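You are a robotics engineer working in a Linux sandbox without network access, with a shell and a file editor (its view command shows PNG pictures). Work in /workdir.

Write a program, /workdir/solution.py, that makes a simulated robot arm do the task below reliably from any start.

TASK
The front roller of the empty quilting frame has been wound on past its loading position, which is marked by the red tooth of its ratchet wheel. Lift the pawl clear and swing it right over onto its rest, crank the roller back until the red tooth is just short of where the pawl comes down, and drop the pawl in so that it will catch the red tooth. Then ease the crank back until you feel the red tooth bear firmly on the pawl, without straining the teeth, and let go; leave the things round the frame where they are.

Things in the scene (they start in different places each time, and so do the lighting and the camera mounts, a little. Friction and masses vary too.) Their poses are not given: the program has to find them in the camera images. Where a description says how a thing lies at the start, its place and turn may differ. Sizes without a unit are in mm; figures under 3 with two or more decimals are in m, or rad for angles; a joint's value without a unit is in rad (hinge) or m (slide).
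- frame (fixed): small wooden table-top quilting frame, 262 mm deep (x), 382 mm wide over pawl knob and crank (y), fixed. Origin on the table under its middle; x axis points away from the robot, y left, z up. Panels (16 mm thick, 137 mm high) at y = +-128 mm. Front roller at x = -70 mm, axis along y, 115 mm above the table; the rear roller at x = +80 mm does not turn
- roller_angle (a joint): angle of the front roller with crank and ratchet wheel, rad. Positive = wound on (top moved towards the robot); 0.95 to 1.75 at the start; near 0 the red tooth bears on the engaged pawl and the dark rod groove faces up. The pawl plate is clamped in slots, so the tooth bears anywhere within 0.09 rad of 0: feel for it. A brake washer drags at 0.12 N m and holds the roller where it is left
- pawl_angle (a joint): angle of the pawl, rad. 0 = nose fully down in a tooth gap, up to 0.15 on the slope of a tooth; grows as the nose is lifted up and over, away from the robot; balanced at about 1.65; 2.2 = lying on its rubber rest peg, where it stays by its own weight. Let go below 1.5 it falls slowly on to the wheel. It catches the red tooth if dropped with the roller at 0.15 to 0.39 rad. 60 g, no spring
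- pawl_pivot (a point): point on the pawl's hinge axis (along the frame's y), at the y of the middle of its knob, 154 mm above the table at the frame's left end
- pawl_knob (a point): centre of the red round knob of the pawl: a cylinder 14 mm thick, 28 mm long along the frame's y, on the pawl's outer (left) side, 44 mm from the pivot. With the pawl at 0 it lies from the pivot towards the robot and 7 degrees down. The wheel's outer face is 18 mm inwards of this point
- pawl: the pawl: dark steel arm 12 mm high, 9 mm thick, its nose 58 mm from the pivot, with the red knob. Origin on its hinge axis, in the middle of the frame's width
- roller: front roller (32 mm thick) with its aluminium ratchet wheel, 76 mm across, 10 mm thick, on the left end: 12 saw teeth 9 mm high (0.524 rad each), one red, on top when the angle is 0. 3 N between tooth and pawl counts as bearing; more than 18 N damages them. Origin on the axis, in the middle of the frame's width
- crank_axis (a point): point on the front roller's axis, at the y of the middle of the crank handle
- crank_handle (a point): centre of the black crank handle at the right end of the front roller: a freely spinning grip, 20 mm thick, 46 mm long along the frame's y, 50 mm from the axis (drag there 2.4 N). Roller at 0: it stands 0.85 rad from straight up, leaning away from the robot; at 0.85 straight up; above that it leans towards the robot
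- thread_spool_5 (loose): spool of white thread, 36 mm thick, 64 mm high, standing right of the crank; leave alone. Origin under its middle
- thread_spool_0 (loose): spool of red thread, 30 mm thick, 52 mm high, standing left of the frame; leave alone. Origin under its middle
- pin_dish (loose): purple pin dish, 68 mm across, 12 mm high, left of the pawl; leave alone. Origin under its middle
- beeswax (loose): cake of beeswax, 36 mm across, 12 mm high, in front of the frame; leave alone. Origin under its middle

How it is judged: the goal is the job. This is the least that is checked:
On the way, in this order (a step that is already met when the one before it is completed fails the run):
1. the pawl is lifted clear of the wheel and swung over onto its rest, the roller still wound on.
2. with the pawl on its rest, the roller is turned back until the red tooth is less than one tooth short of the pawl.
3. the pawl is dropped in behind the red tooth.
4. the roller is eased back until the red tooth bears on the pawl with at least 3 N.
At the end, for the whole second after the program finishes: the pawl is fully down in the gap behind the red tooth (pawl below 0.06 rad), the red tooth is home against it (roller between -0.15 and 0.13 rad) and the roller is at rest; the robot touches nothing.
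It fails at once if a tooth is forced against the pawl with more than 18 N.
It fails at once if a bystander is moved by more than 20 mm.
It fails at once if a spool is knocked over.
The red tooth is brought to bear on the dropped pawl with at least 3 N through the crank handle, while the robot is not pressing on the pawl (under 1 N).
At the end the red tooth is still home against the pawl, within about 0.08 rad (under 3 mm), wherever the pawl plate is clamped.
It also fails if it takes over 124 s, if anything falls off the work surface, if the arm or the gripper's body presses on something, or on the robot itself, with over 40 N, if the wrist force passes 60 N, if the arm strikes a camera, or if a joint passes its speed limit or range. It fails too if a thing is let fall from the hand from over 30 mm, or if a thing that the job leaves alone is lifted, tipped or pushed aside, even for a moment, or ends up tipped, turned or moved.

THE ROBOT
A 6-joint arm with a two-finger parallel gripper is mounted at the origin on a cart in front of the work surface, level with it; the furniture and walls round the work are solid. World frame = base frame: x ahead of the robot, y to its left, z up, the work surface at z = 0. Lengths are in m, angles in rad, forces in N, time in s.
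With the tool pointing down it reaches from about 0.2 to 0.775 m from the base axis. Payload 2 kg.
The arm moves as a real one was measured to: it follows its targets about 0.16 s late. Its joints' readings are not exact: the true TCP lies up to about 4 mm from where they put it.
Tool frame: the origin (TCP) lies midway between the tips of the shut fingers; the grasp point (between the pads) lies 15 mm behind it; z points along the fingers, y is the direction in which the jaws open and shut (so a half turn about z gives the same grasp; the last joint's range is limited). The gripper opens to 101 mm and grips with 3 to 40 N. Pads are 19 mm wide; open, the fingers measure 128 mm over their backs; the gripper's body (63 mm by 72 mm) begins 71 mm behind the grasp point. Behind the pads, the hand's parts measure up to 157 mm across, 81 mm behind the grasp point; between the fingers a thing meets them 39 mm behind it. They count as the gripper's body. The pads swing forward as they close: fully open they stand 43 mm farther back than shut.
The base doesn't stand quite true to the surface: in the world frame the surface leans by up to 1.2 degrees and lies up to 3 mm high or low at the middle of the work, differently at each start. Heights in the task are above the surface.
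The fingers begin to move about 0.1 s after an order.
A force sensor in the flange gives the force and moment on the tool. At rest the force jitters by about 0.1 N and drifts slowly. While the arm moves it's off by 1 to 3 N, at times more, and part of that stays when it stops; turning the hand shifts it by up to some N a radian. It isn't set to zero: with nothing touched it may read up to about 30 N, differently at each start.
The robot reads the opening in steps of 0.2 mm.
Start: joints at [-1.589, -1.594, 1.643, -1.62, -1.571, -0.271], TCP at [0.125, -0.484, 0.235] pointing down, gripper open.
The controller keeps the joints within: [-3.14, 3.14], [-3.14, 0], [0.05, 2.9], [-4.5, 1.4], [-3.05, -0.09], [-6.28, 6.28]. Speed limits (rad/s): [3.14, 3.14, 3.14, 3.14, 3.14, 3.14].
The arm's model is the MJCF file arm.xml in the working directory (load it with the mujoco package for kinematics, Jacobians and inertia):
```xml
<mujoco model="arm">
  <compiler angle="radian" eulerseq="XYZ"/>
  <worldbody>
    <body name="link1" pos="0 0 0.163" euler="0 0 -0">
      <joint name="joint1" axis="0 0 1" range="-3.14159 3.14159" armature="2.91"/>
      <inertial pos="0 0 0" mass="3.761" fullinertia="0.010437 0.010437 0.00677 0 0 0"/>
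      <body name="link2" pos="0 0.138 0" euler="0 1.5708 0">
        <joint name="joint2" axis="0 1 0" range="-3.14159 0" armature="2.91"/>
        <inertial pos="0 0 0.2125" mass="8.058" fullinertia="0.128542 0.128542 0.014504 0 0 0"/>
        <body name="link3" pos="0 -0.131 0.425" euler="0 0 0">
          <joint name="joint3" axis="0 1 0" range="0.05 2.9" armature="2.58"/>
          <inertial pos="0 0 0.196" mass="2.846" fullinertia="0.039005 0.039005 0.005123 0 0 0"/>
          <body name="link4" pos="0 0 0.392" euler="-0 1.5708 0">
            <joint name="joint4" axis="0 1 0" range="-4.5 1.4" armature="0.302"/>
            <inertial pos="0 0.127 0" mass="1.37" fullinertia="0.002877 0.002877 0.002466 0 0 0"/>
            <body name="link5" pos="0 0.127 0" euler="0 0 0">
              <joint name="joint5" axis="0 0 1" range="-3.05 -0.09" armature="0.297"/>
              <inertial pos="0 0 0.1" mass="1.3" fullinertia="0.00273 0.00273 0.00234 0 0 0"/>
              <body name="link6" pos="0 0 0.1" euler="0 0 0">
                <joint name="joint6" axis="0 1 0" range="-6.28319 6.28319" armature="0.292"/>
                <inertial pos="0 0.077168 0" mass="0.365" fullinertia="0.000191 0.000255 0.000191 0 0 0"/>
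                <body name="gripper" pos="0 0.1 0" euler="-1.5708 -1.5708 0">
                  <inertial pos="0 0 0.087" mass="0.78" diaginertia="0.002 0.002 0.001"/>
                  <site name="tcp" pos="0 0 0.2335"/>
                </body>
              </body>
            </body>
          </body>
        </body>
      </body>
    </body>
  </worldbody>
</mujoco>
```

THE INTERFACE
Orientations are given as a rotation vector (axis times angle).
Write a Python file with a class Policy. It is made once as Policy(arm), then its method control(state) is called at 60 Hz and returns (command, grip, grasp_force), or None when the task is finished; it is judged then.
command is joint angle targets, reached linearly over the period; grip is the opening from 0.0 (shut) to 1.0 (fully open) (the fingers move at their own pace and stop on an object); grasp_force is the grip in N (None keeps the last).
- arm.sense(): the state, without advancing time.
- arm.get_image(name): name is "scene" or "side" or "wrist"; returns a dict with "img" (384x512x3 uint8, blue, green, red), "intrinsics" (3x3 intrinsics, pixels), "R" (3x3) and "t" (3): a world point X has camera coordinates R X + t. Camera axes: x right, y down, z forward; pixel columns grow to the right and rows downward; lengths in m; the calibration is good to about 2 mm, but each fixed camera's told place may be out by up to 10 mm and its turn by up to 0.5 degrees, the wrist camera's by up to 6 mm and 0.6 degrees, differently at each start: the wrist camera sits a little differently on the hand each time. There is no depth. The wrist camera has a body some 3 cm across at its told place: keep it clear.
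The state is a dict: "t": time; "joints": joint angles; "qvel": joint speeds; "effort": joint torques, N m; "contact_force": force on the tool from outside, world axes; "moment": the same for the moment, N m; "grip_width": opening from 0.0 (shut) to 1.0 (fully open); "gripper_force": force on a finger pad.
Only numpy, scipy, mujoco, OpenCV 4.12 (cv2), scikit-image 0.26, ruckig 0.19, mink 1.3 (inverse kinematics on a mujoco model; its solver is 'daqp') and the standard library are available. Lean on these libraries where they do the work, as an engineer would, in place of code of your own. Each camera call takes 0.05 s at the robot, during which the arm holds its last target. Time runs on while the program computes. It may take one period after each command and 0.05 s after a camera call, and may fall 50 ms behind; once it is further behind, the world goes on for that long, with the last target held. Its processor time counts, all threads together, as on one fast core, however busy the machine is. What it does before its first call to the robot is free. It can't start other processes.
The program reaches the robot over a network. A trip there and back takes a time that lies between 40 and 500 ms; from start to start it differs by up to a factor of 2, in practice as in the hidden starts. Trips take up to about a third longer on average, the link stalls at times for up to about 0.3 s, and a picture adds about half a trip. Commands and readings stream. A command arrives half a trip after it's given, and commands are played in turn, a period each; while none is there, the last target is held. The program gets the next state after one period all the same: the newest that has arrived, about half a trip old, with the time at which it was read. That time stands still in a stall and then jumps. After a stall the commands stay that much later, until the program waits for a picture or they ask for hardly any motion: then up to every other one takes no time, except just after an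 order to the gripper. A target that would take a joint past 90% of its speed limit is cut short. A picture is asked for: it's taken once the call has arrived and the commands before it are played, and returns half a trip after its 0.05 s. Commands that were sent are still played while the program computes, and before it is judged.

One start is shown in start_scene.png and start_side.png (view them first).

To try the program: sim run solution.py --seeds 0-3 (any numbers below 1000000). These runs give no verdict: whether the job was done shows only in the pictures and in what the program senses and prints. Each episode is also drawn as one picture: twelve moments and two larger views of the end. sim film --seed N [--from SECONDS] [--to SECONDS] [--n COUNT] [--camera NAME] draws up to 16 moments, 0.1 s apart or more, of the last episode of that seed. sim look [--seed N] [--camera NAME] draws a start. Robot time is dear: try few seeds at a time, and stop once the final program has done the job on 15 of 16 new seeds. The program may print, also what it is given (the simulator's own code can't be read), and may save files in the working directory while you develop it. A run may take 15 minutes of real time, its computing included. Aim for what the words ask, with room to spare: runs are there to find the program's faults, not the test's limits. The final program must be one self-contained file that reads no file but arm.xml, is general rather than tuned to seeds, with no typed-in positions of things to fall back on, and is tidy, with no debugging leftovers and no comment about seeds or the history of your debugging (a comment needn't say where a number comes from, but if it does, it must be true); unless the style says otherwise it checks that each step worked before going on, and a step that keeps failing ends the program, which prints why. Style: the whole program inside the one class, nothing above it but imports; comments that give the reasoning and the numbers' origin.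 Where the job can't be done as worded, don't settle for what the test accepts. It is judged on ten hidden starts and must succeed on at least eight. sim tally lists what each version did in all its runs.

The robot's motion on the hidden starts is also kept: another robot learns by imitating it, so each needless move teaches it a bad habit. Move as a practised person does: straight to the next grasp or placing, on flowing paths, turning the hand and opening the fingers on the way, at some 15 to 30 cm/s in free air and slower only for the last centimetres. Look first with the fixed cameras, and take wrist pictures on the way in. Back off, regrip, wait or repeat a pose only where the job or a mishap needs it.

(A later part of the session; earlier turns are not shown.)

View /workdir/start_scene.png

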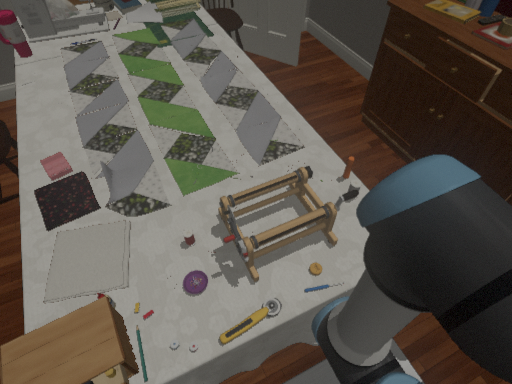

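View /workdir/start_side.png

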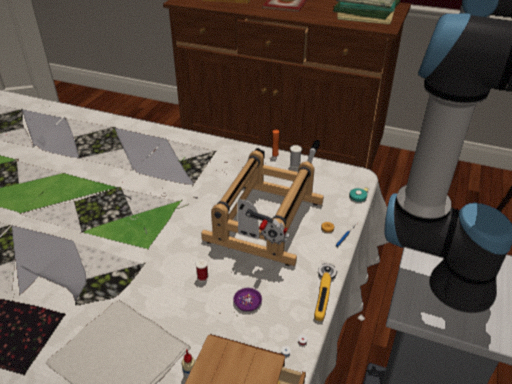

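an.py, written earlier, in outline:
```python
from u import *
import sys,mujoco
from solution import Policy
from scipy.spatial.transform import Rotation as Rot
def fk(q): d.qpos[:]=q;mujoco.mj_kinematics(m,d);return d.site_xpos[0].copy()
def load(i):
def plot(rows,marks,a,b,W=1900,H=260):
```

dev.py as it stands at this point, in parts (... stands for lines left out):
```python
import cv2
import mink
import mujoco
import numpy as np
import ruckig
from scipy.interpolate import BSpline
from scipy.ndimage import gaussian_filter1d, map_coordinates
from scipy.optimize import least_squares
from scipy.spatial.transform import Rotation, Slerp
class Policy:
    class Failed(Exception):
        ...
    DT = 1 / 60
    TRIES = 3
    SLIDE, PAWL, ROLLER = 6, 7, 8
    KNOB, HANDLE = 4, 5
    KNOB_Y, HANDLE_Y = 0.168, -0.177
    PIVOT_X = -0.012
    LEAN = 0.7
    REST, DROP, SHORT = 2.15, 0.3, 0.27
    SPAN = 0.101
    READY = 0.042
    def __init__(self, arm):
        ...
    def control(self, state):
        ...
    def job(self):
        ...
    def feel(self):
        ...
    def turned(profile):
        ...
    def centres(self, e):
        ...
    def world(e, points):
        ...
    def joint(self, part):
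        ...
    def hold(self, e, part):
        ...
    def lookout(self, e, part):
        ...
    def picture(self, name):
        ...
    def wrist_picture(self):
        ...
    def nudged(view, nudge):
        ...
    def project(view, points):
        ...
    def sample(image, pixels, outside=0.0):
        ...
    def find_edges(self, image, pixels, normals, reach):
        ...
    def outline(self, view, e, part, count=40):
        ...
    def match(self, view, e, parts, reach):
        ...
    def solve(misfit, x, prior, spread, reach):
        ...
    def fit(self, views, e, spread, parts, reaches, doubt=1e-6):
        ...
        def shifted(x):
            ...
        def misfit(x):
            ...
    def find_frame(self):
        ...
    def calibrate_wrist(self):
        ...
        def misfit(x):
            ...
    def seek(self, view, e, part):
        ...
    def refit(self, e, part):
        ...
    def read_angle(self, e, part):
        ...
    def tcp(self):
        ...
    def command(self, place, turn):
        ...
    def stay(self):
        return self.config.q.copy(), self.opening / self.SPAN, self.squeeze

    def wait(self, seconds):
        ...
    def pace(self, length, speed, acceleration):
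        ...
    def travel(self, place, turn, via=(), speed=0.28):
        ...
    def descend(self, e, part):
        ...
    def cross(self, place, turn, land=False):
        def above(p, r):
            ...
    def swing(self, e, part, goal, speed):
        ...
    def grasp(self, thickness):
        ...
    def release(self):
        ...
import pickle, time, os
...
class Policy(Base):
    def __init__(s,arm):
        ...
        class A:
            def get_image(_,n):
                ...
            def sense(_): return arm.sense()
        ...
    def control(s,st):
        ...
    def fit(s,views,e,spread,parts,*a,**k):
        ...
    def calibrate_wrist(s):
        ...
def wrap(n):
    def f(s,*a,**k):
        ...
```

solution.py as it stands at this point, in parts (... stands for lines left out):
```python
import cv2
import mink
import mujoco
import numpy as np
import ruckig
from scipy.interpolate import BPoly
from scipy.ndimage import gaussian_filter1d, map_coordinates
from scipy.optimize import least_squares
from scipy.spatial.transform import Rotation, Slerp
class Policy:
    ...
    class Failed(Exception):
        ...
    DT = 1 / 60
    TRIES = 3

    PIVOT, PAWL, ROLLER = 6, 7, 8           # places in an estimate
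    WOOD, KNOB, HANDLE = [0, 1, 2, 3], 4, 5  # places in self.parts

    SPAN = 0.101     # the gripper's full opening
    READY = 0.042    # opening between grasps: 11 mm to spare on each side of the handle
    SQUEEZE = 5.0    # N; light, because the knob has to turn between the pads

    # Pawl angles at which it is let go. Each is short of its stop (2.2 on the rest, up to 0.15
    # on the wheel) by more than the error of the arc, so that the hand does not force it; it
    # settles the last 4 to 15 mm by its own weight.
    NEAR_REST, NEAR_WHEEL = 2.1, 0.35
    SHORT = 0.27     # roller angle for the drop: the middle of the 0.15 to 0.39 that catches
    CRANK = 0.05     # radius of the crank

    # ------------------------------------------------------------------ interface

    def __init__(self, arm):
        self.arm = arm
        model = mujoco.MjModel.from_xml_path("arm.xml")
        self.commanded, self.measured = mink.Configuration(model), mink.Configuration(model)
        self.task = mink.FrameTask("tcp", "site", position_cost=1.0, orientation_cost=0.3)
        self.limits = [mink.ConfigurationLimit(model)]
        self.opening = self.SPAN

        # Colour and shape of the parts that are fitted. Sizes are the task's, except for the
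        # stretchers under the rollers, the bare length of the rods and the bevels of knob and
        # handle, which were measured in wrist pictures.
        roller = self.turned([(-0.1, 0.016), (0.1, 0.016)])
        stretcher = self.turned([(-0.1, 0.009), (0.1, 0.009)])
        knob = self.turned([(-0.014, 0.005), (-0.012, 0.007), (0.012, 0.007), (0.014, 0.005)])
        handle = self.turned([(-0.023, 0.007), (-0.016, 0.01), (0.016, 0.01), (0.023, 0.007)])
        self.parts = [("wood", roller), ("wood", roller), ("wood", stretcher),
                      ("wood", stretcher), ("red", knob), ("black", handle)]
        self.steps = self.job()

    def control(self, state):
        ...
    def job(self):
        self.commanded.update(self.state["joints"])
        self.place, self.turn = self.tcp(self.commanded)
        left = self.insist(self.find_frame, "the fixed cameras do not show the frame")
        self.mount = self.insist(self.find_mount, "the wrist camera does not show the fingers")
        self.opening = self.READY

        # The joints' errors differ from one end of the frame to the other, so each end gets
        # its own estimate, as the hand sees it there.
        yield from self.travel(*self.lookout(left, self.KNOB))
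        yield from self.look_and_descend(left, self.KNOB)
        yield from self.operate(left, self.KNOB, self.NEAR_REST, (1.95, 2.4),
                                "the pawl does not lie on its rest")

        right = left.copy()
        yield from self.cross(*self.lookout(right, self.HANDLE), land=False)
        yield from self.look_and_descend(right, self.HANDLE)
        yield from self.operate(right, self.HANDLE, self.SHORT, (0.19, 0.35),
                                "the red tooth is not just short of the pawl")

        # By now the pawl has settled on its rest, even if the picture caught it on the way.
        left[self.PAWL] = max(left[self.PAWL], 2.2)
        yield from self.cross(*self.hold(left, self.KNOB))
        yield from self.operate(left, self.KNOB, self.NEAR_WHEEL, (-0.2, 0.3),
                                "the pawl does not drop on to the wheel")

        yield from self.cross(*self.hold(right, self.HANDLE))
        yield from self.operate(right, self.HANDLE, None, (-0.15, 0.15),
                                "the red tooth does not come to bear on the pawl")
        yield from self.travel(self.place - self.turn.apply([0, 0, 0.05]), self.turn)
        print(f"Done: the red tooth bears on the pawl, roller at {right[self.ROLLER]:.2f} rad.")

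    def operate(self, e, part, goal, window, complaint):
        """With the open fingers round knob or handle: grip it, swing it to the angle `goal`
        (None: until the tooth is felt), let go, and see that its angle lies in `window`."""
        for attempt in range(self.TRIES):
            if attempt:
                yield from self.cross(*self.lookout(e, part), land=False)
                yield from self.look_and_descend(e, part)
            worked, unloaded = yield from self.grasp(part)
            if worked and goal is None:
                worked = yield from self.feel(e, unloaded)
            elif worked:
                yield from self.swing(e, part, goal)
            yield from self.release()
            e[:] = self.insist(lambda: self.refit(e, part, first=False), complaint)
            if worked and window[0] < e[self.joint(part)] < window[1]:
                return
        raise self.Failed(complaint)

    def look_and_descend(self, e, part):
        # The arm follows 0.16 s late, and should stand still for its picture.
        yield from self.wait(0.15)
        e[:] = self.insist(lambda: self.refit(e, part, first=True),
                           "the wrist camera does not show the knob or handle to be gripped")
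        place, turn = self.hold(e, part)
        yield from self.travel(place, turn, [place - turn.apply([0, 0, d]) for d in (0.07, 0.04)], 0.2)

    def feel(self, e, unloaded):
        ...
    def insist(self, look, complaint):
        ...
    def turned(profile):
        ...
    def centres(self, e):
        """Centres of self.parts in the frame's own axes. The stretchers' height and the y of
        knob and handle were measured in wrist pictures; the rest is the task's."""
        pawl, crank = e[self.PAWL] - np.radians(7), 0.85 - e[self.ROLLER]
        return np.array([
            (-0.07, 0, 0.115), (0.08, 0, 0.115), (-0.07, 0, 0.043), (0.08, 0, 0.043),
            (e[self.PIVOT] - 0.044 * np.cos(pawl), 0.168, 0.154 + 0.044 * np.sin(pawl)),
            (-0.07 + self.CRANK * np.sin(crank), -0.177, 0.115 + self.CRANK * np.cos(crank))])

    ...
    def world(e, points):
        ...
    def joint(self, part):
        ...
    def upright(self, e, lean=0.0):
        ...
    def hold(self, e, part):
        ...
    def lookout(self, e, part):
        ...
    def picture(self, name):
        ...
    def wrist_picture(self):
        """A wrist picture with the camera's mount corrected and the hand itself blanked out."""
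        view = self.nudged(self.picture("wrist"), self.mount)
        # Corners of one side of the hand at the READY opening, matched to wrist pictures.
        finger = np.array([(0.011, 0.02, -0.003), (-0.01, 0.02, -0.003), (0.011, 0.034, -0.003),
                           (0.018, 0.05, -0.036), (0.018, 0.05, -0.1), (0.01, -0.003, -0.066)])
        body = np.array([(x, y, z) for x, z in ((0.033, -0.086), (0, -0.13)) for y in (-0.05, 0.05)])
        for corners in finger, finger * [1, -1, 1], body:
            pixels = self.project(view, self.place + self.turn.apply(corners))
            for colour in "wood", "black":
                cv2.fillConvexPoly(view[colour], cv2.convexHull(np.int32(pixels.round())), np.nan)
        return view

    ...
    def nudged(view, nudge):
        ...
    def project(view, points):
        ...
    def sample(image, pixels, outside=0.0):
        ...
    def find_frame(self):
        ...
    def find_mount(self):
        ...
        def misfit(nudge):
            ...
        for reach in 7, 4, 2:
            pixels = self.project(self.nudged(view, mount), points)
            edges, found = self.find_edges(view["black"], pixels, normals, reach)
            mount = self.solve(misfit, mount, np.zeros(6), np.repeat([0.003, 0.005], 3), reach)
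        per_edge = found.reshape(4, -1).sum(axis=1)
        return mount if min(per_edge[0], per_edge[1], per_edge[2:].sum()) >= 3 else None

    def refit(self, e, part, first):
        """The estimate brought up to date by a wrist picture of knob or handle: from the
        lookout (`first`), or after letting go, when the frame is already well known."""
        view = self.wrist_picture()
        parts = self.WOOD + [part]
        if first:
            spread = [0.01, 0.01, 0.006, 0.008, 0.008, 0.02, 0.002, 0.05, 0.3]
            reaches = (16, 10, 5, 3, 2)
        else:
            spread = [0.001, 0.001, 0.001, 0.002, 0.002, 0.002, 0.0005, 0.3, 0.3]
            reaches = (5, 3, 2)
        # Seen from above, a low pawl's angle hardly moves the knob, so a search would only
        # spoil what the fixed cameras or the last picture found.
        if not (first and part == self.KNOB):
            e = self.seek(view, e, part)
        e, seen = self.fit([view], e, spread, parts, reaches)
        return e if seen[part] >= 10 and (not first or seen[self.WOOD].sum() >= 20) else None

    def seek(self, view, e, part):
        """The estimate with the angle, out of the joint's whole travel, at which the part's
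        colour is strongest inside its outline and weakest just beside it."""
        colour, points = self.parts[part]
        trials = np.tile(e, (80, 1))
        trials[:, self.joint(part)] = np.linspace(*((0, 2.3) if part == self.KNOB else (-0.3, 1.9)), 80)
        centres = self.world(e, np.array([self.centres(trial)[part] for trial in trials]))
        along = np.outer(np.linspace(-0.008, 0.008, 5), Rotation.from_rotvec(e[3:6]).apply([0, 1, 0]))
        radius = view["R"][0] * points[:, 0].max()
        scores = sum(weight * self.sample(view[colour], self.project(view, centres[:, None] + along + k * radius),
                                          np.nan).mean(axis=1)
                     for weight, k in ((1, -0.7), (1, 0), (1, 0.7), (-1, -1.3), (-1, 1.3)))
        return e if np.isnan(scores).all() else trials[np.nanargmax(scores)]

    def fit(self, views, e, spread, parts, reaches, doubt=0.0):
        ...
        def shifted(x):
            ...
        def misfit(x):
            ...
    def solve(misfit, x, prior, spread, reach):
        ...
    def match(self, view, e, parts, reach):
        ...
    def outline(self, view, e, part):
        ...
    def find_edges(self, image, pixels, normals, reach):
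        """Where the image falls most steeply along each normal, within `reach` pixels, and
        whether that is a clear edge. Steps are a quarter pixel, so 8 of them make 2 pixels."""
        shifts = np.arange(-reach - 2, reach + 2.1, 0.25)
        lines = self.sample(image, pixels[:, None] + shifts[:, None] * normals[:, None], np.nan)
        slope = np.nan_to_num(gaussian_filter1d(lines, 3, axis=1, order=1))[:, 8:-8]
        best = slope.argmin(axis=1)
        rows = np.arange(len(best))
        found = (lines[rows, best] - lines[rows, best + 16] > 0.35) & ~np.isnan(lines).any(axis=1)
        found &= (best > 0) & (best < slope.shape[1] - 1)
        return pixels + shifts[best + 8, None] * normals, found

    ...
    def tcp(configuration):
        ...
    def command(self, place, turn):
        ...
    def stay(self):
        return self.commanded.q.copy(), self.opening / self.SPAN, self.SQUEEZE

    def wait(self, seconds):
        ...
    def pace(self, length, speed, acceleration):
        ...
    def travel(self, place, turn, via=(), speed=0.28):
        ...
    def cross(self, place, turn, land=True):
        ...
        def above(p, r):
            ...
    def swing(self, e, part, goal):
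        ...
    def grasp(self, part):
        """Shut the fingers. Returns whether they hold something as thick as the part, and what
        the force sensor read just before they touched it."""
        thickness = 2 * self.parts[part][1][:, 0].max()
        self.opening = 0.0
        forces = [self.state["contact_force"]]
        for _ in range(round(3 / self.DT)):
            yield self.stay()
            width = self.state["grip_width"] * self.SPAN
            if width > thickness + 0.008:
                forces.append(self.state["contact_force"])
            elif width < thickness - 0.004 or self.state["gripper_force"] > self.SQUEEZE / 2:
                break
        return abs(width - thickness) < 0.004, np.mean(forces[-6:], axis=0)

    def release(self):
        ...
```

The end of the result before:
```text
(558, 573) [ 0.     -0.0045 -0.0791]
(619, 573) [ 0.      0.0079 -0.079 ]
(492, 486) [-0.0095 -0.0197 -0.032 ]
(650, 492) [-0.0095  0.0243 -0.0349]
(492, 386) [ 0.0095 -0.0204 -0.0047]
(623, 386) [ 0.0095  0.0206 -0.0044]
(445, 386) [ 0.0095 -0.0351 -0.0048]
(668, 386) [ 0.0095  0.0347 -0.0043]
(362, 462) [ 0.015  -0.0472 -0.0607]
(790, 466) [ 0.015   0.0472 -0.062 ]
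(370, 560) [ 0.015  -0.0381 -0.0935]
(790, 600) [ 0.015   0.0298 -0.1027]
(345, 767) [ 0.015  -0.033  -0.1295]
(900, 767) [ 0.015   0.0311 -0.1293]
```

```bash
cd /workdir; python - <<'E'
s=open('solution.py').read()
a=s.index("        # Corners of one side of the hand");b=s.index("        return view\n",a)
s=s[:a]+'''        # One side of the hand's outline at the READY opening, traced in a wrist picture: from
        # between the fingers round the tip to the body, a millimetre or two to spare.
        side = np.array([(0, 0.003, -0.077), (-0.0095, 0.019, -0.033), (0.0105, 0.0195, -0.003),
                         (0.0105, 0.036, -0.003), (0.017, 0.05, -0.056), (0.015, 0.04, -0.094),
                         (0.015, 0.036, -0.135)])
        pixels = self.project(view, self.place + self.turn.apply(np.vstack([side, side[::-1] * [1, -1, 1]])))
        for colour in "wood", "black":
            cv2.fillPoly(view[colour], [np.int32(pixels.round())], np.nan)
'''+s[b:]
open('solution.py','w').write(s)
E
sed -i 's/e\[7\]==.35/abs(e[7]-.35)<1e-6/; s/im\[np.isnan(v\[.wood.\]),1\]|=128/im[np.isnan(v["wood"])]=im[np.isnan(v["wood"])]\/\/2+np.uint8([120,0,120])/' kin.py; python kin.py | grep -v Done
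cat solution.py devtail.py > dev.py; sim run dev.py --seeds 0-2 | tee out
```

View /workdir/pics/a.png

```text
0.53 -0.09 -0.38 v [1.008 0.612 0.816 1.896 0.498 1.326] q3 1.39 2.3 q5 -1.85 -1.43 [0.29 0.33 0.17 0.34] 20.966666666666665
0.53 -0.09 0.38 v [0.906 0.924 0.99  1.254 0.888 0.918] q3 1.38 2.6 q5 -1.57 -0.97 [0.2  0.27 0.19 0.36] 20.55
0.53 0.05 -0.38 v [1.116 0.624 0.684 1.632 0.678 1.41 ] q3 1.3 2.15 q5 -2.04 -1.45 [0.33 0.3  0.16 0.35] 21.4
0.53 0.05 0.38 v [1.188 0.798 1.05  1.734 0.414 1.176] q3 1.5 2.6 q5 -1.57 -1.28 [0.2  0.24 0.19 0.34] 21.0
0.62 -0.09 -0.38 v [0.822 0.552 0.804 1.842 0.42  1.158] q3 1.08 2.08 q5 -1.85 -1.45 [0.34 0.37 0.17 0.34] 21.15
0.62 -0.09 0.38 v [0.768 0.81  1.026 1.5   0.732 0.762] q3 1.09 2.46 q5 -1.57 -1.06 [0.25 0.34 0.19 0.35] 20.716666666666665
0.62 0.05 -0.38 v [0.912 0.564 0.756 1.632 0.618 1.212] q3 0.98 2.06 q5 -2.0 -1.47 [0.35 0.34 0.16 0.34] 21.55
0.62 0.05 0.38 v [0.876 0.738 1.014 1.896 0.372 0.858] q3 1.22 2.42 q5 -1.57 -1.29 [0.26 0.3  0.19 0.34] 21.15
seed 0: ran (33.77 s)
  peaks (forces smoothed over 0.04 s; joint_speed as a share of its limit): {'wrist_N': 17.88, 'joint_speed': 0.56}
  printed:
    ID 653
    0.0 fit [ 0.5784 -0.071  -0.0027  0.0004  0.0041 -0.3024 -0.0099  0.0919  1.35  ] [102 120  84  94  80   0] d [  2.1 -14.3  -2.7] 0.09s
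    mount [ 0.0003  0.0054 -0.0012 -0.0023 -0.0006 -0.0052]
    4.3 fit [ 0.5827 -0.0699  0.0057 -0.0037 -0.0151 -0.2922 -0.0085  0.0781  1.35  ] [16 36 21 44 36  0] d [4.2 1.1 8.4] 0.08s
    8.7 fit [ 0.5817 -0.069   0.006  -0.004  -0.0154 -0.2917 -0.0085  2.2262  1.35  ] [10 10 13 14 33  0] d [-1.   1.   0.3] 0.02s
    11.1 fit [ 0.5834 -0.0689  0.0029 -0.0006 -0.0219 -0.2847 -0.0085  2.2262  1.584 ] [36 24  0 35  0 40] d [ 1.7  0.  -3.1] 0.04s
    15.2 fit [ 0.5828 -0.0678  0.0028 -0.0014 -0.0211 -0.2847 -0.0085  2.2262  0.269 ] [ 0 24  2 37  0 36] d [-0.6  1.2 -0.1] 0.03s
    20.9 fit [ 0.5817 -0.0695  0.006  -0.0038 -0.0161 -0.292  -0.0082  0.1396  1.35  ] [ 8 21 11 28 30  0] d [ 0.  -0.6  0.1] 0.02s
    31.1 fit [ 0.5825 -0.0673  0.0029 -0.0016 -0.0206 -0.2846 -0.0085  2.2262 -0.1174] [ 0 17  4 15  0 36] d [-0.2  0.5  0.1] 0.02s
    Done: the red tooth bears on the pawl, roller at -0.12 rad.
seed 1: ran (34.27 s)
  peaks (forces smoothed over 0.04 s; joint_speed as a share of its limit): {'wrist_N': 13.88, 'joint_speed': 0.53}
  printed:
    ID 656
    0.0 fit [ 0.5826  0.034  -0.0028  0.0014  0.0056 -0.1894 -0.0113  0.0764  1.35  ] [105 105 132 112  80   0] d [ 5.  -3.2 -2.8] 0.09s
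    mount [-0.005   0.0043 -0.0008 -0.0019 -0.003  -0.0036]
    5.0 fit [ 0.5787  0.0387  0.002  -0.0009  0.0007 -0.1847 -0.0105  0.0645  1.35  ] [17 25 21 44 36  0] d [-3.8  4.7  4.7] 0.04s
    9.6 fit [ 0.5782  0.0394  0.0018 -0.0013  0.0009 -0.1845 -0.0104  2.2303  1.35  ] [10 10 13 14 33  0] d [-0.5  0.7 -0.2] 0.02s
    12.2 fit [ 0.5774  0.0402  0.0012 -0.002  -0.0003 -0.1794 -0.0104  2.2303  1.2012] [31 54  0 51  0 40] d [-0.8  0.9 -0.6] 0.07s
    16.3 fit [ 0.577   0.041   0.001  -0.0025  0.0001 -0.1793 -0.0104  2.2303  0.2737] [ 0 22  0 16  0 35] d [-0.3  0.7 -0.3] 0.02s
    22.2 fit [ 0.5785  0.0391  0.0025 -0.0011  0.0004 -0.1849 -0.0102  0.077   1.35  ] [ 8 14 11 27 35  0] d [ 0.3 -0.3  0.7] 0.02s
    31.3 fit [ 0.577   0.0409  0.0007 -0.0025  0.0002 -0.1792 -0.0104  2.2303  0.0069] [ 0 17  2  9  0 39] d [ 0.  -0.  -0.2] 0.03s
    Done: the red tooth bears on the pawl, roller at 0.01 rad.
seed 2: ran (34.37 s)
  peaks (forces smoothed over 0.04 s; joint_speed as a share of its limit): {'wrist_N': 10.25, 'joint_speed': 0.56}
  printed:
    ID 442
    0.0 fit [ 0.587  -0.0358 -0.0023  0.0005 -0.0009 -0.2074 -0.0096  0.1025  1.35  ] [ 98 112 131 106  80   0] d [ 7.7 -2.4 -2.3] 0.14s
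    mount [-0.0004  0.0059  0.0013 -0.0023  0.0006  0.005 ]
    4.6 fit [ 0.5846 -0.0401  0.0025 -0.0018 -0.014  -0.194  -0.008   0.0919  1.35  ] [15 27 20 42 36  0] d [-2.4 -4.3  4.8] 0.04s
    9.1 fit [ 0.5839 -0.0409  0.0029 -0.0015 -0.0142 -0.1934 -0.0081  2.196   1.35  ] [10 10 13 14 35  0] d [-0.7 -0.8  0.4] 0.02s
    11.6 fit [ 0.5842 -0.0409 -0.0018  0.0008 -0.018  -0.1845 -0.0081  2.196   1.4201] [39 27  0 32  0 40] d [ 0.4 -0.  -4.7] 0.04s
    15.7 fit [ 0.584  -0.04   -0.0016 -0.0001 -0.017  -0.1842 -0.0081  2.196   0.2758] [ 0 23  0 38  0 38] d [-0.2  0.9  0.2] 0.03s
    21.5 fit [ 0.5842 -0.0408  0.0029 -0.0016 -0.0143 -0.1936 -0.0081  0.0866  1.35  ] [ 9 24 12 29 35  0] d [0.4 0.1 0. ] 0.04s
    31.5 fit [ 0.5839 -0.0398 -0.0014 -0.0003 -0.0164 -0.1838 -0.0081  2.196  -0.0663] [ 0 18  1 13  0 40] d [-0.1  0.1  0.2] 0.04s
    Done: the red tooth bears on the pawl, roller at -0.07 rad.
seed 0 drawn, picture: /workdir/pics/film_11_0.png
seed 1 drawn, picture: /workdir/pics/film_11_1.png
seed 2 drawn, picture: /workdir/pics/film_11_2.png
3 run
```

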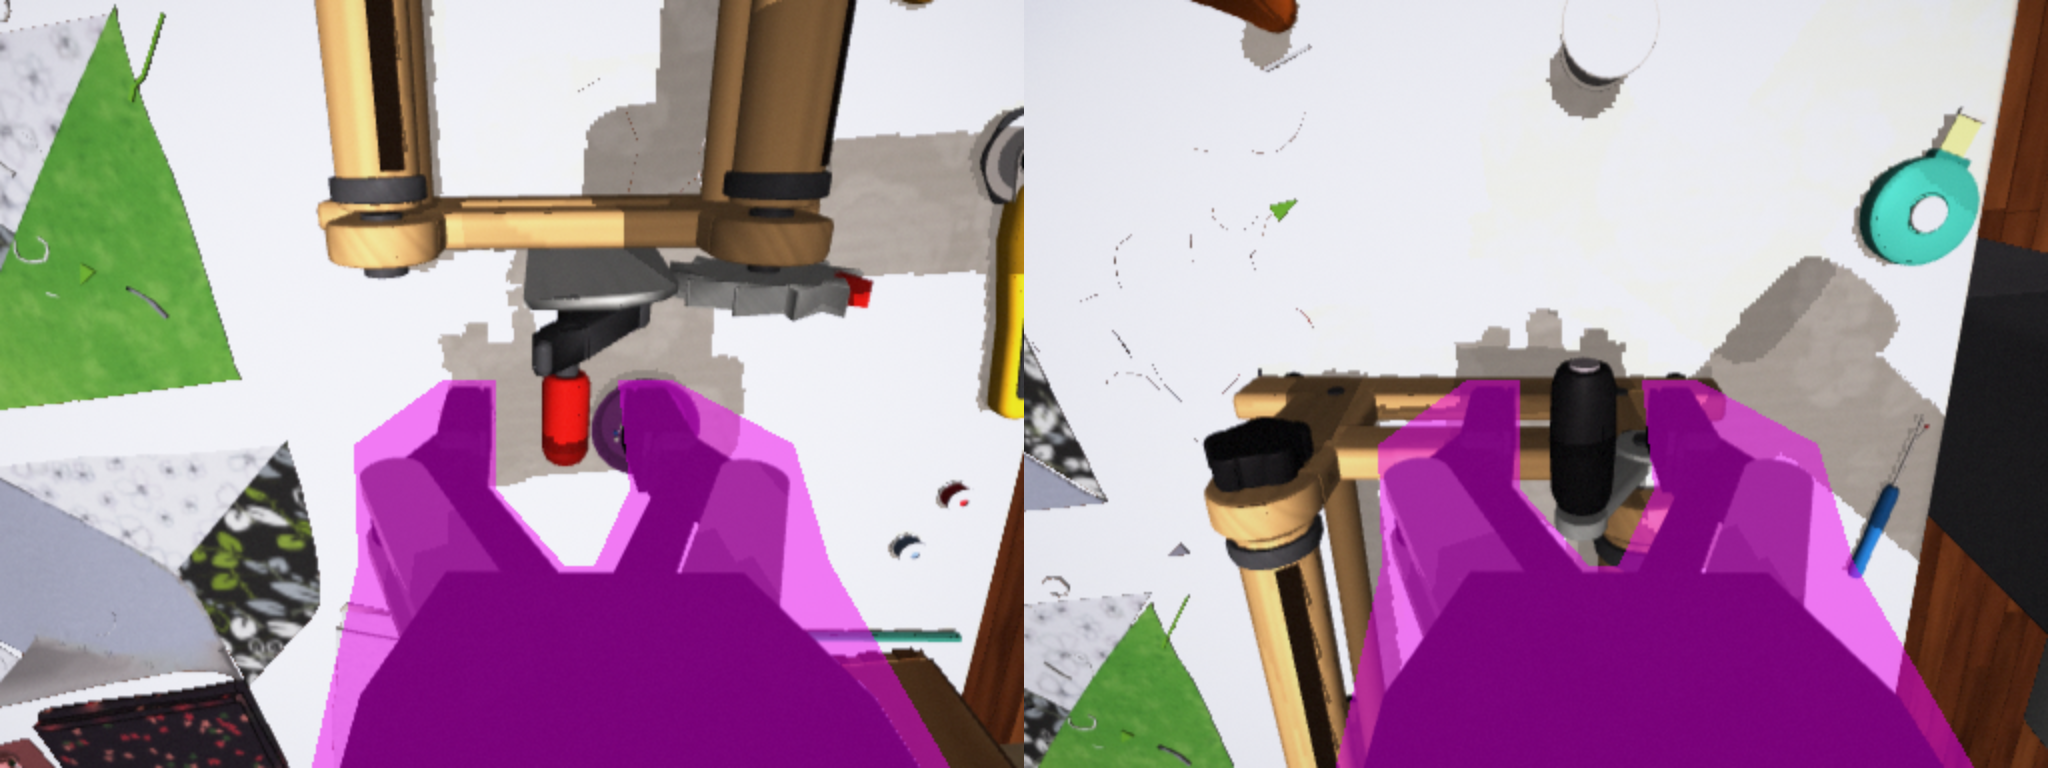

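```bash
cd /workdir; cat > mp.py <<'E'
from an import *
ids=sys.argv[1:];rows=[]
for i in ids:
    D=load(i);M=D['marks'];g=[m[1] for m in M if m[0]=='grasp'];r=[m[1] for m in M if m[0]=='release'];T=[]
    for k,(a,b) in enumerate(zip(g,r)):
        z=np.where(D['g'][a:b]>1)[0][0]+a;F=D['F']-D['F'][z-10:z-4].mean(0)
        if k==3:
            e=D['ro'];t=np.c_[np.cos(.85-e),0*e,-np.sin(.85-e)];rr=np.c_[np.sin(.85-e),0*e,np.cos(.85-e)];F=np.c_[-(F*t).sum(1),(F*rr).sum(1),e*20]
        T.append(plot([(i,F)],[],a,b+24,[400,400,400,750][k],300))
    rows.append(np.hstack(T))
cv2.imwrite('pics/a.png',np.vstack(rows));cv2.imwrite('pics/b.png',overlay(load(ids[0])))
E
python mp.py 653 656 442
```

View /workdir/pics/a.png

View /workdir/pics/b.png

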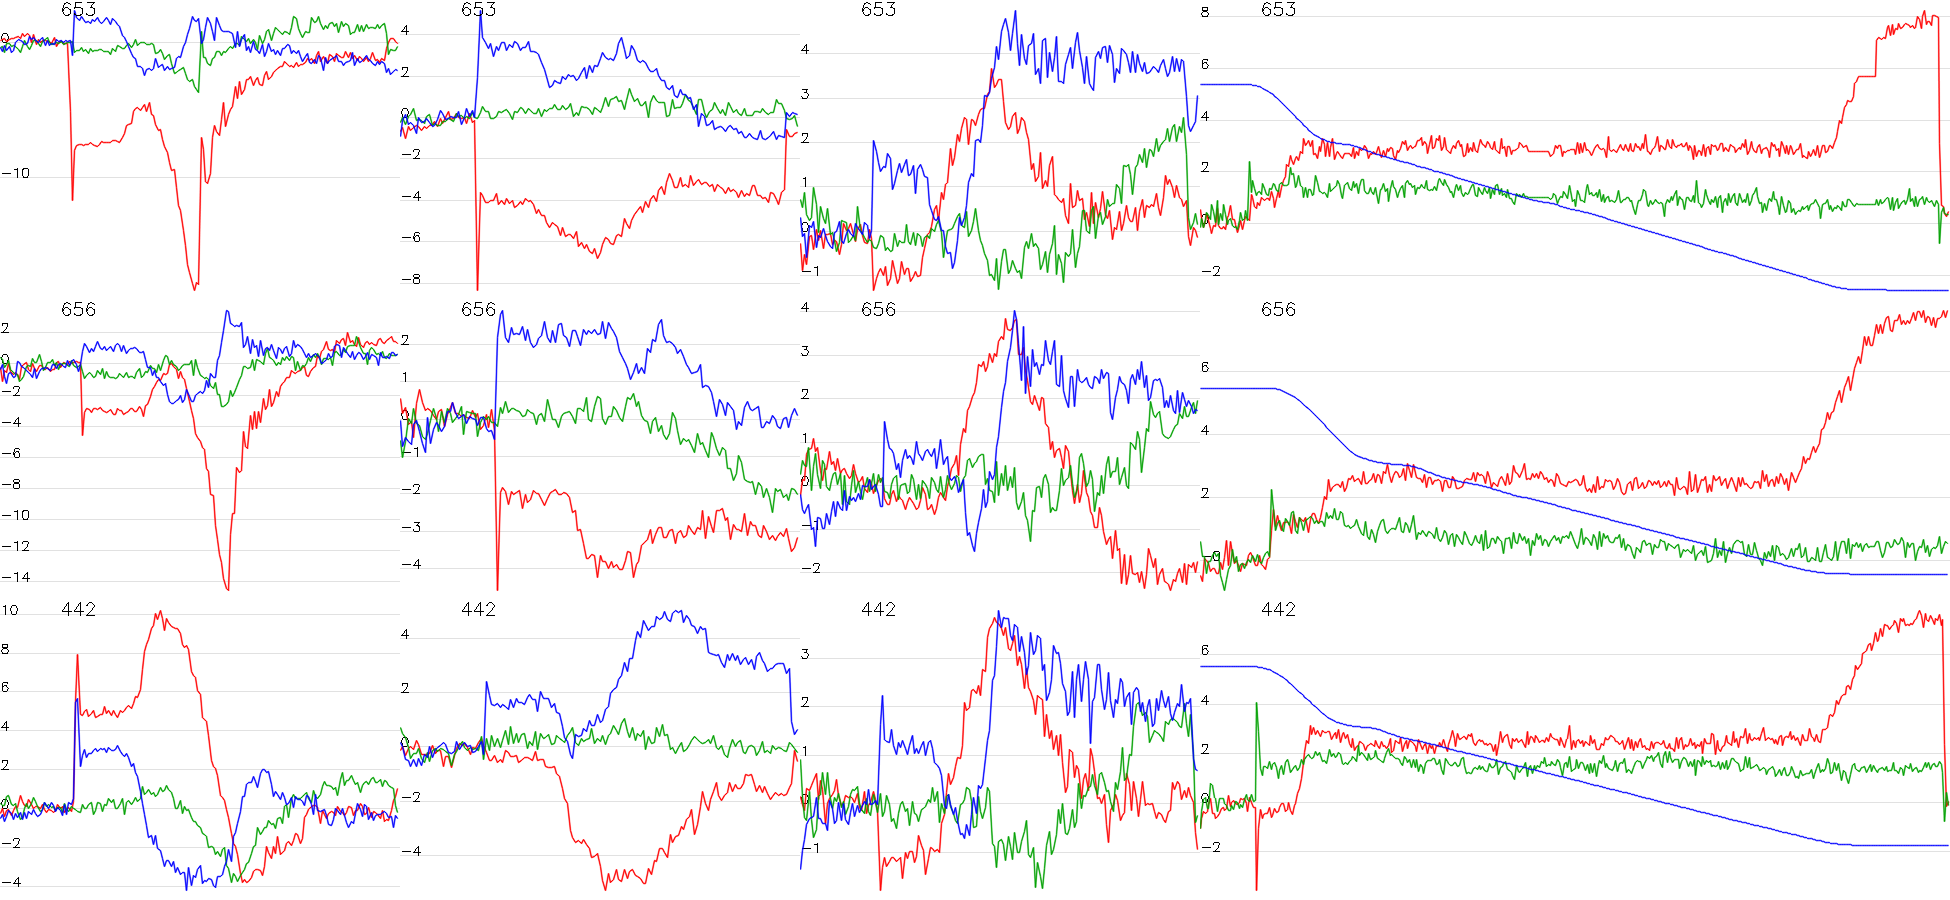

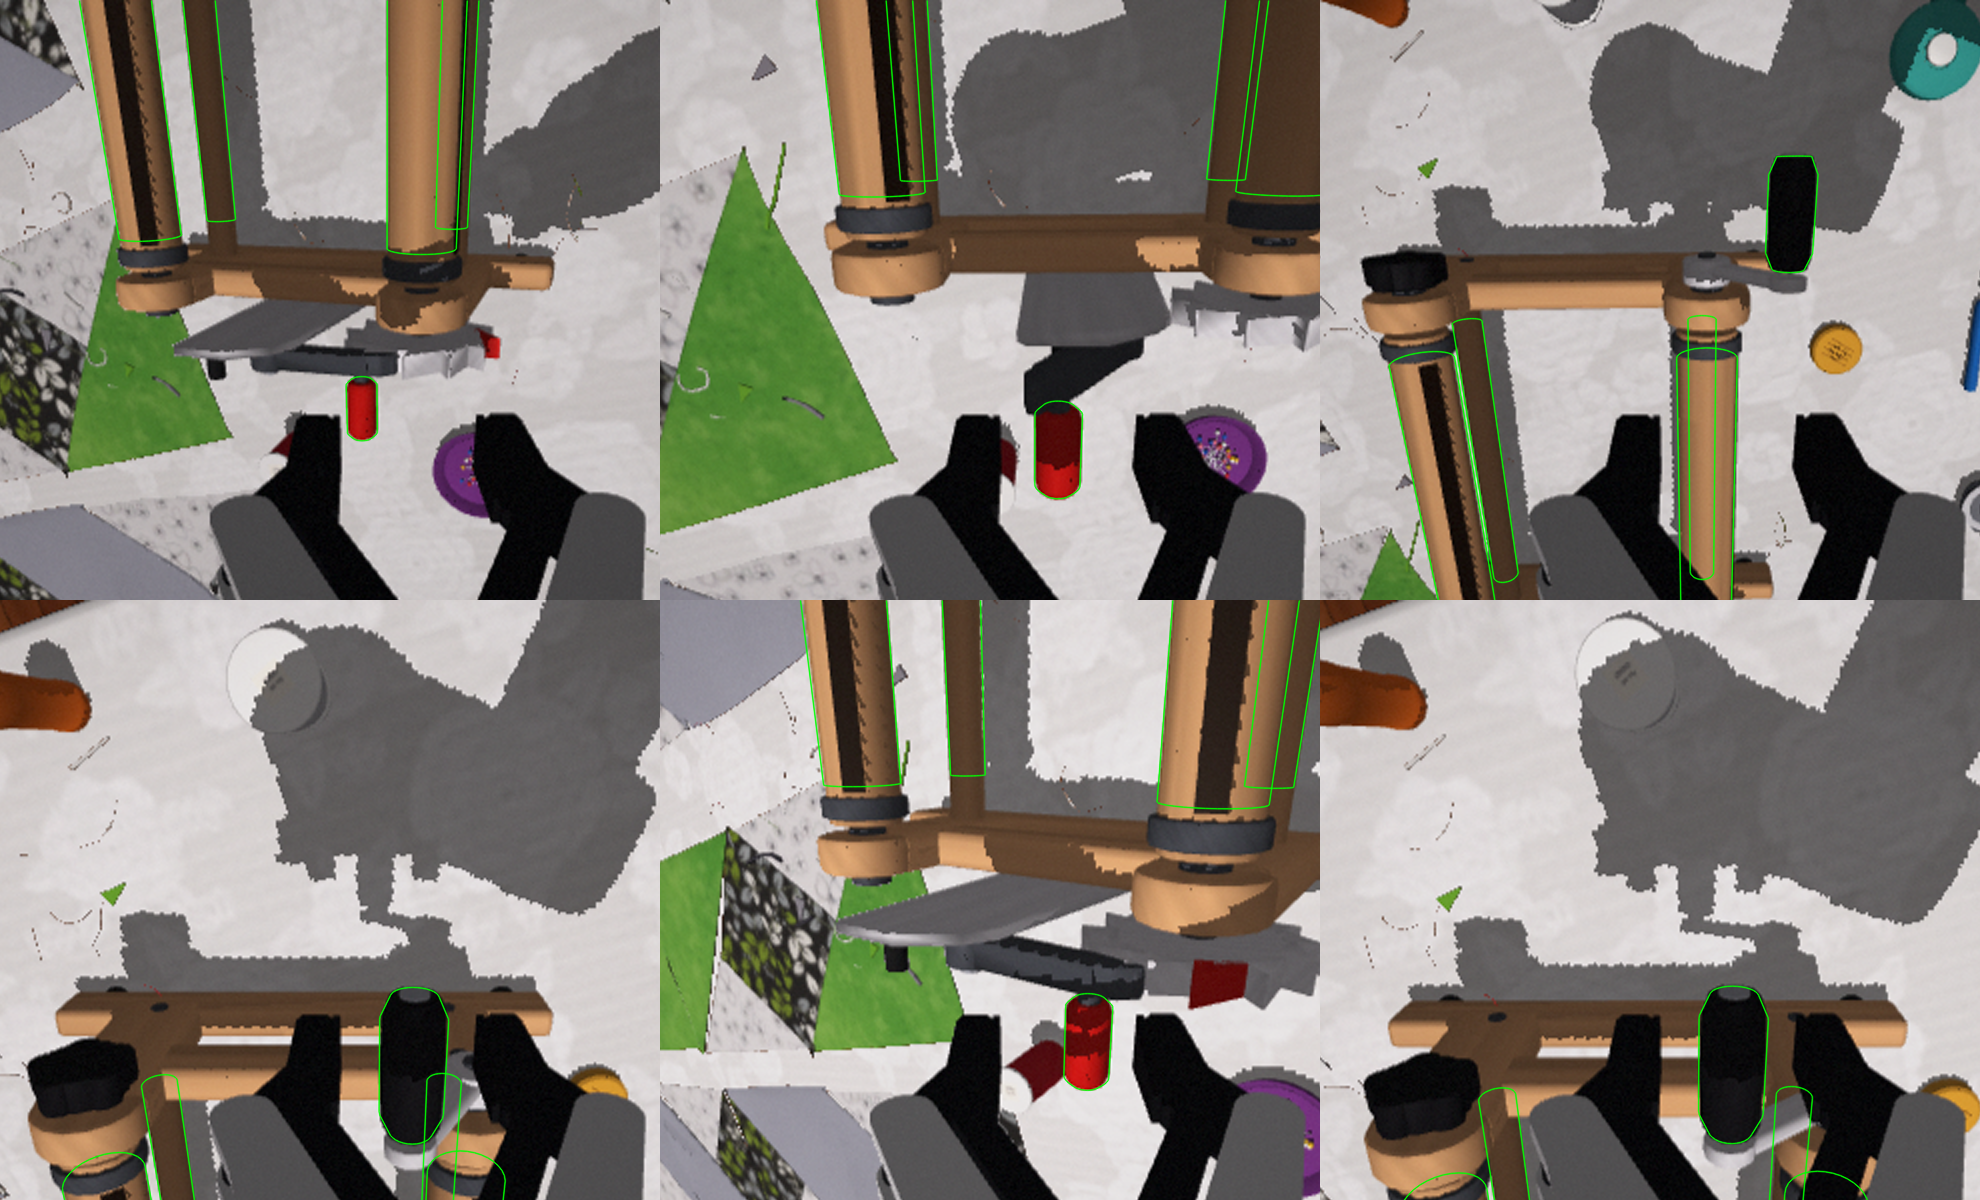

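```bash
cd /workdir; cat > ba3.py <<'E'
from an import *
from scipy.optimize import least_squares
runs=[]
for i in sys.argv[1:]:
    D=load(i);Q=[]
    class A:
        def get_image(s,n): return D['imgs'][n]
    p=Policy(A());Q=[]
    for j,(ii,cam,e,parts) in enumerate(D['fits'][1:7]):
        v={**p.picture(ii),**cam}
        M=p.match(v,e,parts,2);keep=np.ones(len(M[0]),bool)
        u=M[3];keep=(M[0]>3)|(u[:,1]<185)|(abs(u[:,0]-280)>125)|((abs(u[:,0]-280)<25)&(u[:,1]<235))
        Q.append((cam,[m[keep] for m in M],e))
    runs.append(Q)
pi=[0,1,1,1,2,2];ri=[0,0,0,1,1,2]
names='sz sx0 sx1 sr rr k1 knobr hr'.split()
sgG=np.r_[.004,.002,.002,.002,.001,.03,.001,.001]
sgR=np.r_[[.01]*3,[.02]*3,.003,.1,.005,.1,.2,.2,.2,[.001]*3,[.004]*3,[.0004]*18]
X0=np.concatenate([np.zeros(8)]+[np.r_[Q[2][2][:7],Q[0][2][7],2.2,Q[4][2][7],Q[2][2][8],Q[3][2][8],Q[5][2][8],np.zeros(24)] for Q in runs]);SG=np.concatenate([sgG]+[sgR]*len(runs))
def mis(X):
    G=X[:8];R=[]
    for Q,x in zip(runs,X[8:].reshape(len(runs),-1)):
        for i,(cam,(ids,sp,n,ed),_) in enumerate(Q):
            e=np.r_[x[:7],x[7+pi[i]],x[10+ri[i]]];v=p.nudged(cam,x[13:19]);v['t']=v['t']+v['R']@x[19+3*i:22+3*i]
            c=p.centres(e);c[2:4,2]+=G[0];c[2,0]+=G[1];c[3,0]+=G[2]
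            sc=np.array([1+G[4]/.016]*2+[1+G[3]/.009]*2+[1+G[6]/.007,1+G[7]/.01])[ids]
            u=p.project(v,p.world(e,sp*np.c_[sc,sc*0+1,sc]+c[ids]));w=(u-v['K'][:2,2])/v['K'][0,0]
            u=u+(u-v['K'][:2,2])*G[5]*(w*w).sum(1)[:,None]
            R.append(((u-ed)*n).sum(1))
    return np.concatenate(R)
X=X0
for _ in range(3):
    w=1/np.hypot(1,mis(X)/.7)/.7
    X=X0+SG*least_squares(lambda s:np.r_[w*mis(X0+s*SG),s],(X-X0)/SG,method='lm',ftol=1e-4).x
print(dict(zip(names,X[:8].round(5))),np.median(abs(mis(X))))
for x,x0 in zip(X[8:].reshape(len(runs),-1),X0[8:].reshape(len(runs),-1)): print(x0[:13]);print(x[:13],x[13:19]);print()
E
python ba3.py 653 656 442
```

```text
{'sz': np.float64(0.00133), 'sx0': np.float64(0.00025), 'sx1': np.float64(0.00043), 'sr': np.float64(-0.00016), 'rr': np.float64(-0.00038), 'k1': np.float64(-0.00305), 'knobr': np.float64(-0.00025), 'hr': np.float64(-0.00039)} 0.1354461963519215
[ 0.5834 -0.0689  0.0029 -0.0006 -0.0219 -0.2847 -0.0085  0.0781  2.2     0.1396  1.584   0.269  -0.1174]
[ 0.5804 -0.0664  0.0054  0.0103 -0.0036 -0.2859 -0.0076  0.0087  2.1995  0.0888  1.5881  0.2756 -0.1023] [-0.0001  0.0002 -0.0003  0.003  -0.0032 -0.0034]

[ 0.5774  0.0402  0.0012 -0.002  -0.0003 -0.1794 -0.0104  0.0645  2.2     0.077   1.2012  0.2737  0.0069]
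[ 0.5755  0.0392  0.003  -0.0033  0.0158 -0.1882 -0.0105  0.0295  2.1983  0.0645  1.1949  0.2655 -0.0077] [-0.0004 -0.      0.      0.0013 -0.     -0.0053]

[ 0.5842 -0.0409 -0.0018  0.0008 -0.018  -0.1845 -0.0081  0.0919  2.2     0.0866  1.4201  0.2758 -0.0663]
[ 0.5832 -0.0381  0.0024  0.0138 -0.0034 -0.1873 -0.0086  0.1246  2.1993  0.0775  1.4294  0.2829 -0.0539] [-0.0004  0.0001 -0.0001  0.0064  0.0016 -0.0041]
```

```bash
cd /workdir; python - <<'E'
s=open('solution.py').read()
def rep(a,b):
    global s
    assert s.count(a)==1,a
    s=s.replace(a,b)
rep("(-0.07, 0, 0.043), (0.08, 0, 0.043)","(-0.07, 0, 0.0445), (0.08, 0, 0.0445)")
rep("        return pixels + shifts[best + 8, None] * normals, found","""        # The bright table bleeds into the parts: in wrist pictures their edges were found
        # about 0.35 pixels inside their known outlines.
        return pixels + (shifts[best + 8, None] + 0.35) * normals, found""")
rep("""    SQUEEZE = 5.0    # N; light, because the knob has to turn between the pads
""","""    # Grip in N: light, so that the pads give where the arc is a little out, and on the knob
    # the least there is, because it has to turn between them.
    SQUEEZE = {KNOB: 3.0, HANDLE: 5.0}
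""")
rep("        self.opening = self.SPAN\n","        self.opening, self.squeeze = self.SPAN, None\n")
rep("self.opening / self.SPAN, self.SQUEEZE","self.opening / self.SPAN, self.squeeze")
rep("        self.opening = 0.0\n","        self.opening, self.squeeze = 0.0, self.SQUEEZE[part]\n")
rep("> self.SQUEEZE / 2","> self.squeeze / 2")
rep("(-0.15, 0.15)","(-0.2, 0.17)")
rep("(-0.2, 0.3)","(-0.15, 0.3)")
rep("self.refit(e, part, first=False), complaint","self.check(e, part, window), complaint")
rep("self.refit(e, part, first=True),","self.locate(e, part),")
a=s.index("    def refit(");b=s.index("        centres = self.world(e, np.array([self.centres(trial)")
s=s[:a]+'''    def locate(self, e, part):
        """The estimate as a wrist picture from the lookout corrects it."""
        view = self.wrist_picture()
        # The pawl's angle is known from the pictures before; the crank's is first read here.
        if part == self.HANDLE:
            e = self.seek(view, e, part, self.TRAVEL[part])
        spread = [0.01, 0.01, 0.006, 0.008, 0.008, 0.02, 0.002, 0.05, 0.3]
        e, seen = self.fit([view], e, spread, self.WOOD + [part], (16, 10, 5, 3, 2))
        return e if seen[part] >= 15 and seen[self.WOOD].sum() >= 30 else None

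    def check(self, e, part, window):
        """The estimate with the angle at which a wrist picture shows the part just let go. It
        is sought in the expected `window` first, since the red spool can lie behind the knob's
        arc and look much like it."""
        view = self.wrist_picture()
        spread = [0.001, 0.001, 0.001, 0.002, 0.002, 0.002, 0.0005, 0.3, 0.3]
        for angles in window, self.TRAVEL[part]:
            found, seen = self.fit([view], self.seek(view, e, part, angles), spread, self.WOOD + [part], (5, 3, 2))
            if seen[part] >= 15:
                return found
        return None

    def seek(self, view, e, part, angles):
        """The estimate with the angle, out of the range `angles`, at which the part's colour
        is strongest inside its outline and weakest just beside it."""
        colour, points = self.parts[part]
        trials = np.tile(e, (80, 1))
        trials[:, self.joint(part)] = np.linspace(*angles, len(trials))
'''+s[b:]
rep("    CRANK = 0.05 ","    TRAVEL = {KNOB: (0.0, 2.3), HANDLE: (-0.3, 1.9)}   # all angles at which each may stand\n    CRANK = 0.05 ")
open('solution.py','w').write(s)
E
cat > rp.py <<'E'
from an import *
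for i in sys.argv[1:]:
    D=load(i);it=iter(D['imgs']);print(i)
    class A:
        def get_image(s,n): return next(it)
    class P(Policy):
        def grasp(s,p): return True,0;yield
        def feel(s,e,u): e[8]=D['ro'][-1];return True;yield
        def command(s,p,t): s.place,s.turn=p,t;return 1
        def fit(s,*a,**k): r=super().fit(*a,**k);print(*r);return r
    p=P(A())
    while p.control(D['log'][0][0]) is not None: pass
E
python rp.py 653 656 442
```

```text
653
[ 0.5746 -0.0675 -0.0013  0.0012  0.0107 -0.3027 -0.0101  0.0888  1.35  ] [103 120  81  85  80   0]
[ 0.5809 -0.0704  0.0073 -0.0015 -0.0054 -0.2912 -0.0092  0.0843  1.35  ] [16 36 20 44 36  0]
[ 0.5811 -0.0692  0.0068 -0.0023 -0.0059 -0.291  -0.009   2.21    1.35  ] [10 10 13 14 33  0]
[ 0.5816 -0.0688  0.0054  0.0012 -0.0071 -0.2835 -0.009   2.21    1.5863] [37 29  0 29  0 40]
[ 0.5809 -0.0684  0.0048  0.0014 -0.0075 -0.284  -0.009   2.21    0.2797] [ 0 20  0 20  0 37]
[ 0.5803 -0.0696  0.007  -0.002  -0.007  -0.2909 -0.0088  0.1356  1.35  ] [ 8 21 11 27 30  0]
[ 0.5808 -0.069   0.0044  0.0019 -0.0076 -0.2841 -0.009   2.21    0.1782] [ 0 21  5 48  0  2]
[ 0.581  -0.0684  0.0045  0.0015 -0.0075 -0.2842 -0.009   2.21    0.2457] [ 0 21  4 48  0  1]
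Traceback (most recent call last):
  File "/workdir/solution.py", line 122, in operate
    e[:] = self.insist(lambda: self.check(e, part, window), complaint)
           ~~~~~~~~~~~^^^^^^^^^^^^^^^^^^^^^^^^^^^^^^^^^^^^^^^^^^^^^^^^
  File "/workdir/solution.py", line 178, in insist
    result = look()
  File "/workdir/solution.py", line 122, in <lambda>
    e[:] = self.insist(lambda: self.check(e, part, window), complaint)
                               ~~~~~~~~~~^^^^^^^^^^^^^^^^^
  File "/workdir/solution.py", line 354, in check
    view = self.wrist_picture()
  File "/workdir/solution.py", line 250, in wrist_picture
    view = self.nudged(self.picture("wrist"), self.mount)
                       ~~~~~~~~~~~~^^^^^^^^^
  File "/workdir/solution.py", line 240, in picture
    shot = self.arm.get_image(name)
  File "/workdir/rp.py", line 5, in get_image
    def get_image(s,n): return next(it)
                               ~~~~^^^^
StopIteration

The above exception was the direct cause of the following exception:

Traceback (most recent call last):
  File "/workdir/rp.py", line 12, in <module>
    while p.control(D['log'][0][0]) is not None: pass
          ~~~~~~~~~^^^^^^^^^^^^^^^^
  File "/workdir/solution.py", line 70, in control
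    return next(self.steps, None)
  File "/workdir/solution.py", line 104, in job
    yield from self.operate(right, self.HANDLE, None, (-0.2, 0.17),
RuntimeError: generator raised StopIteration
```

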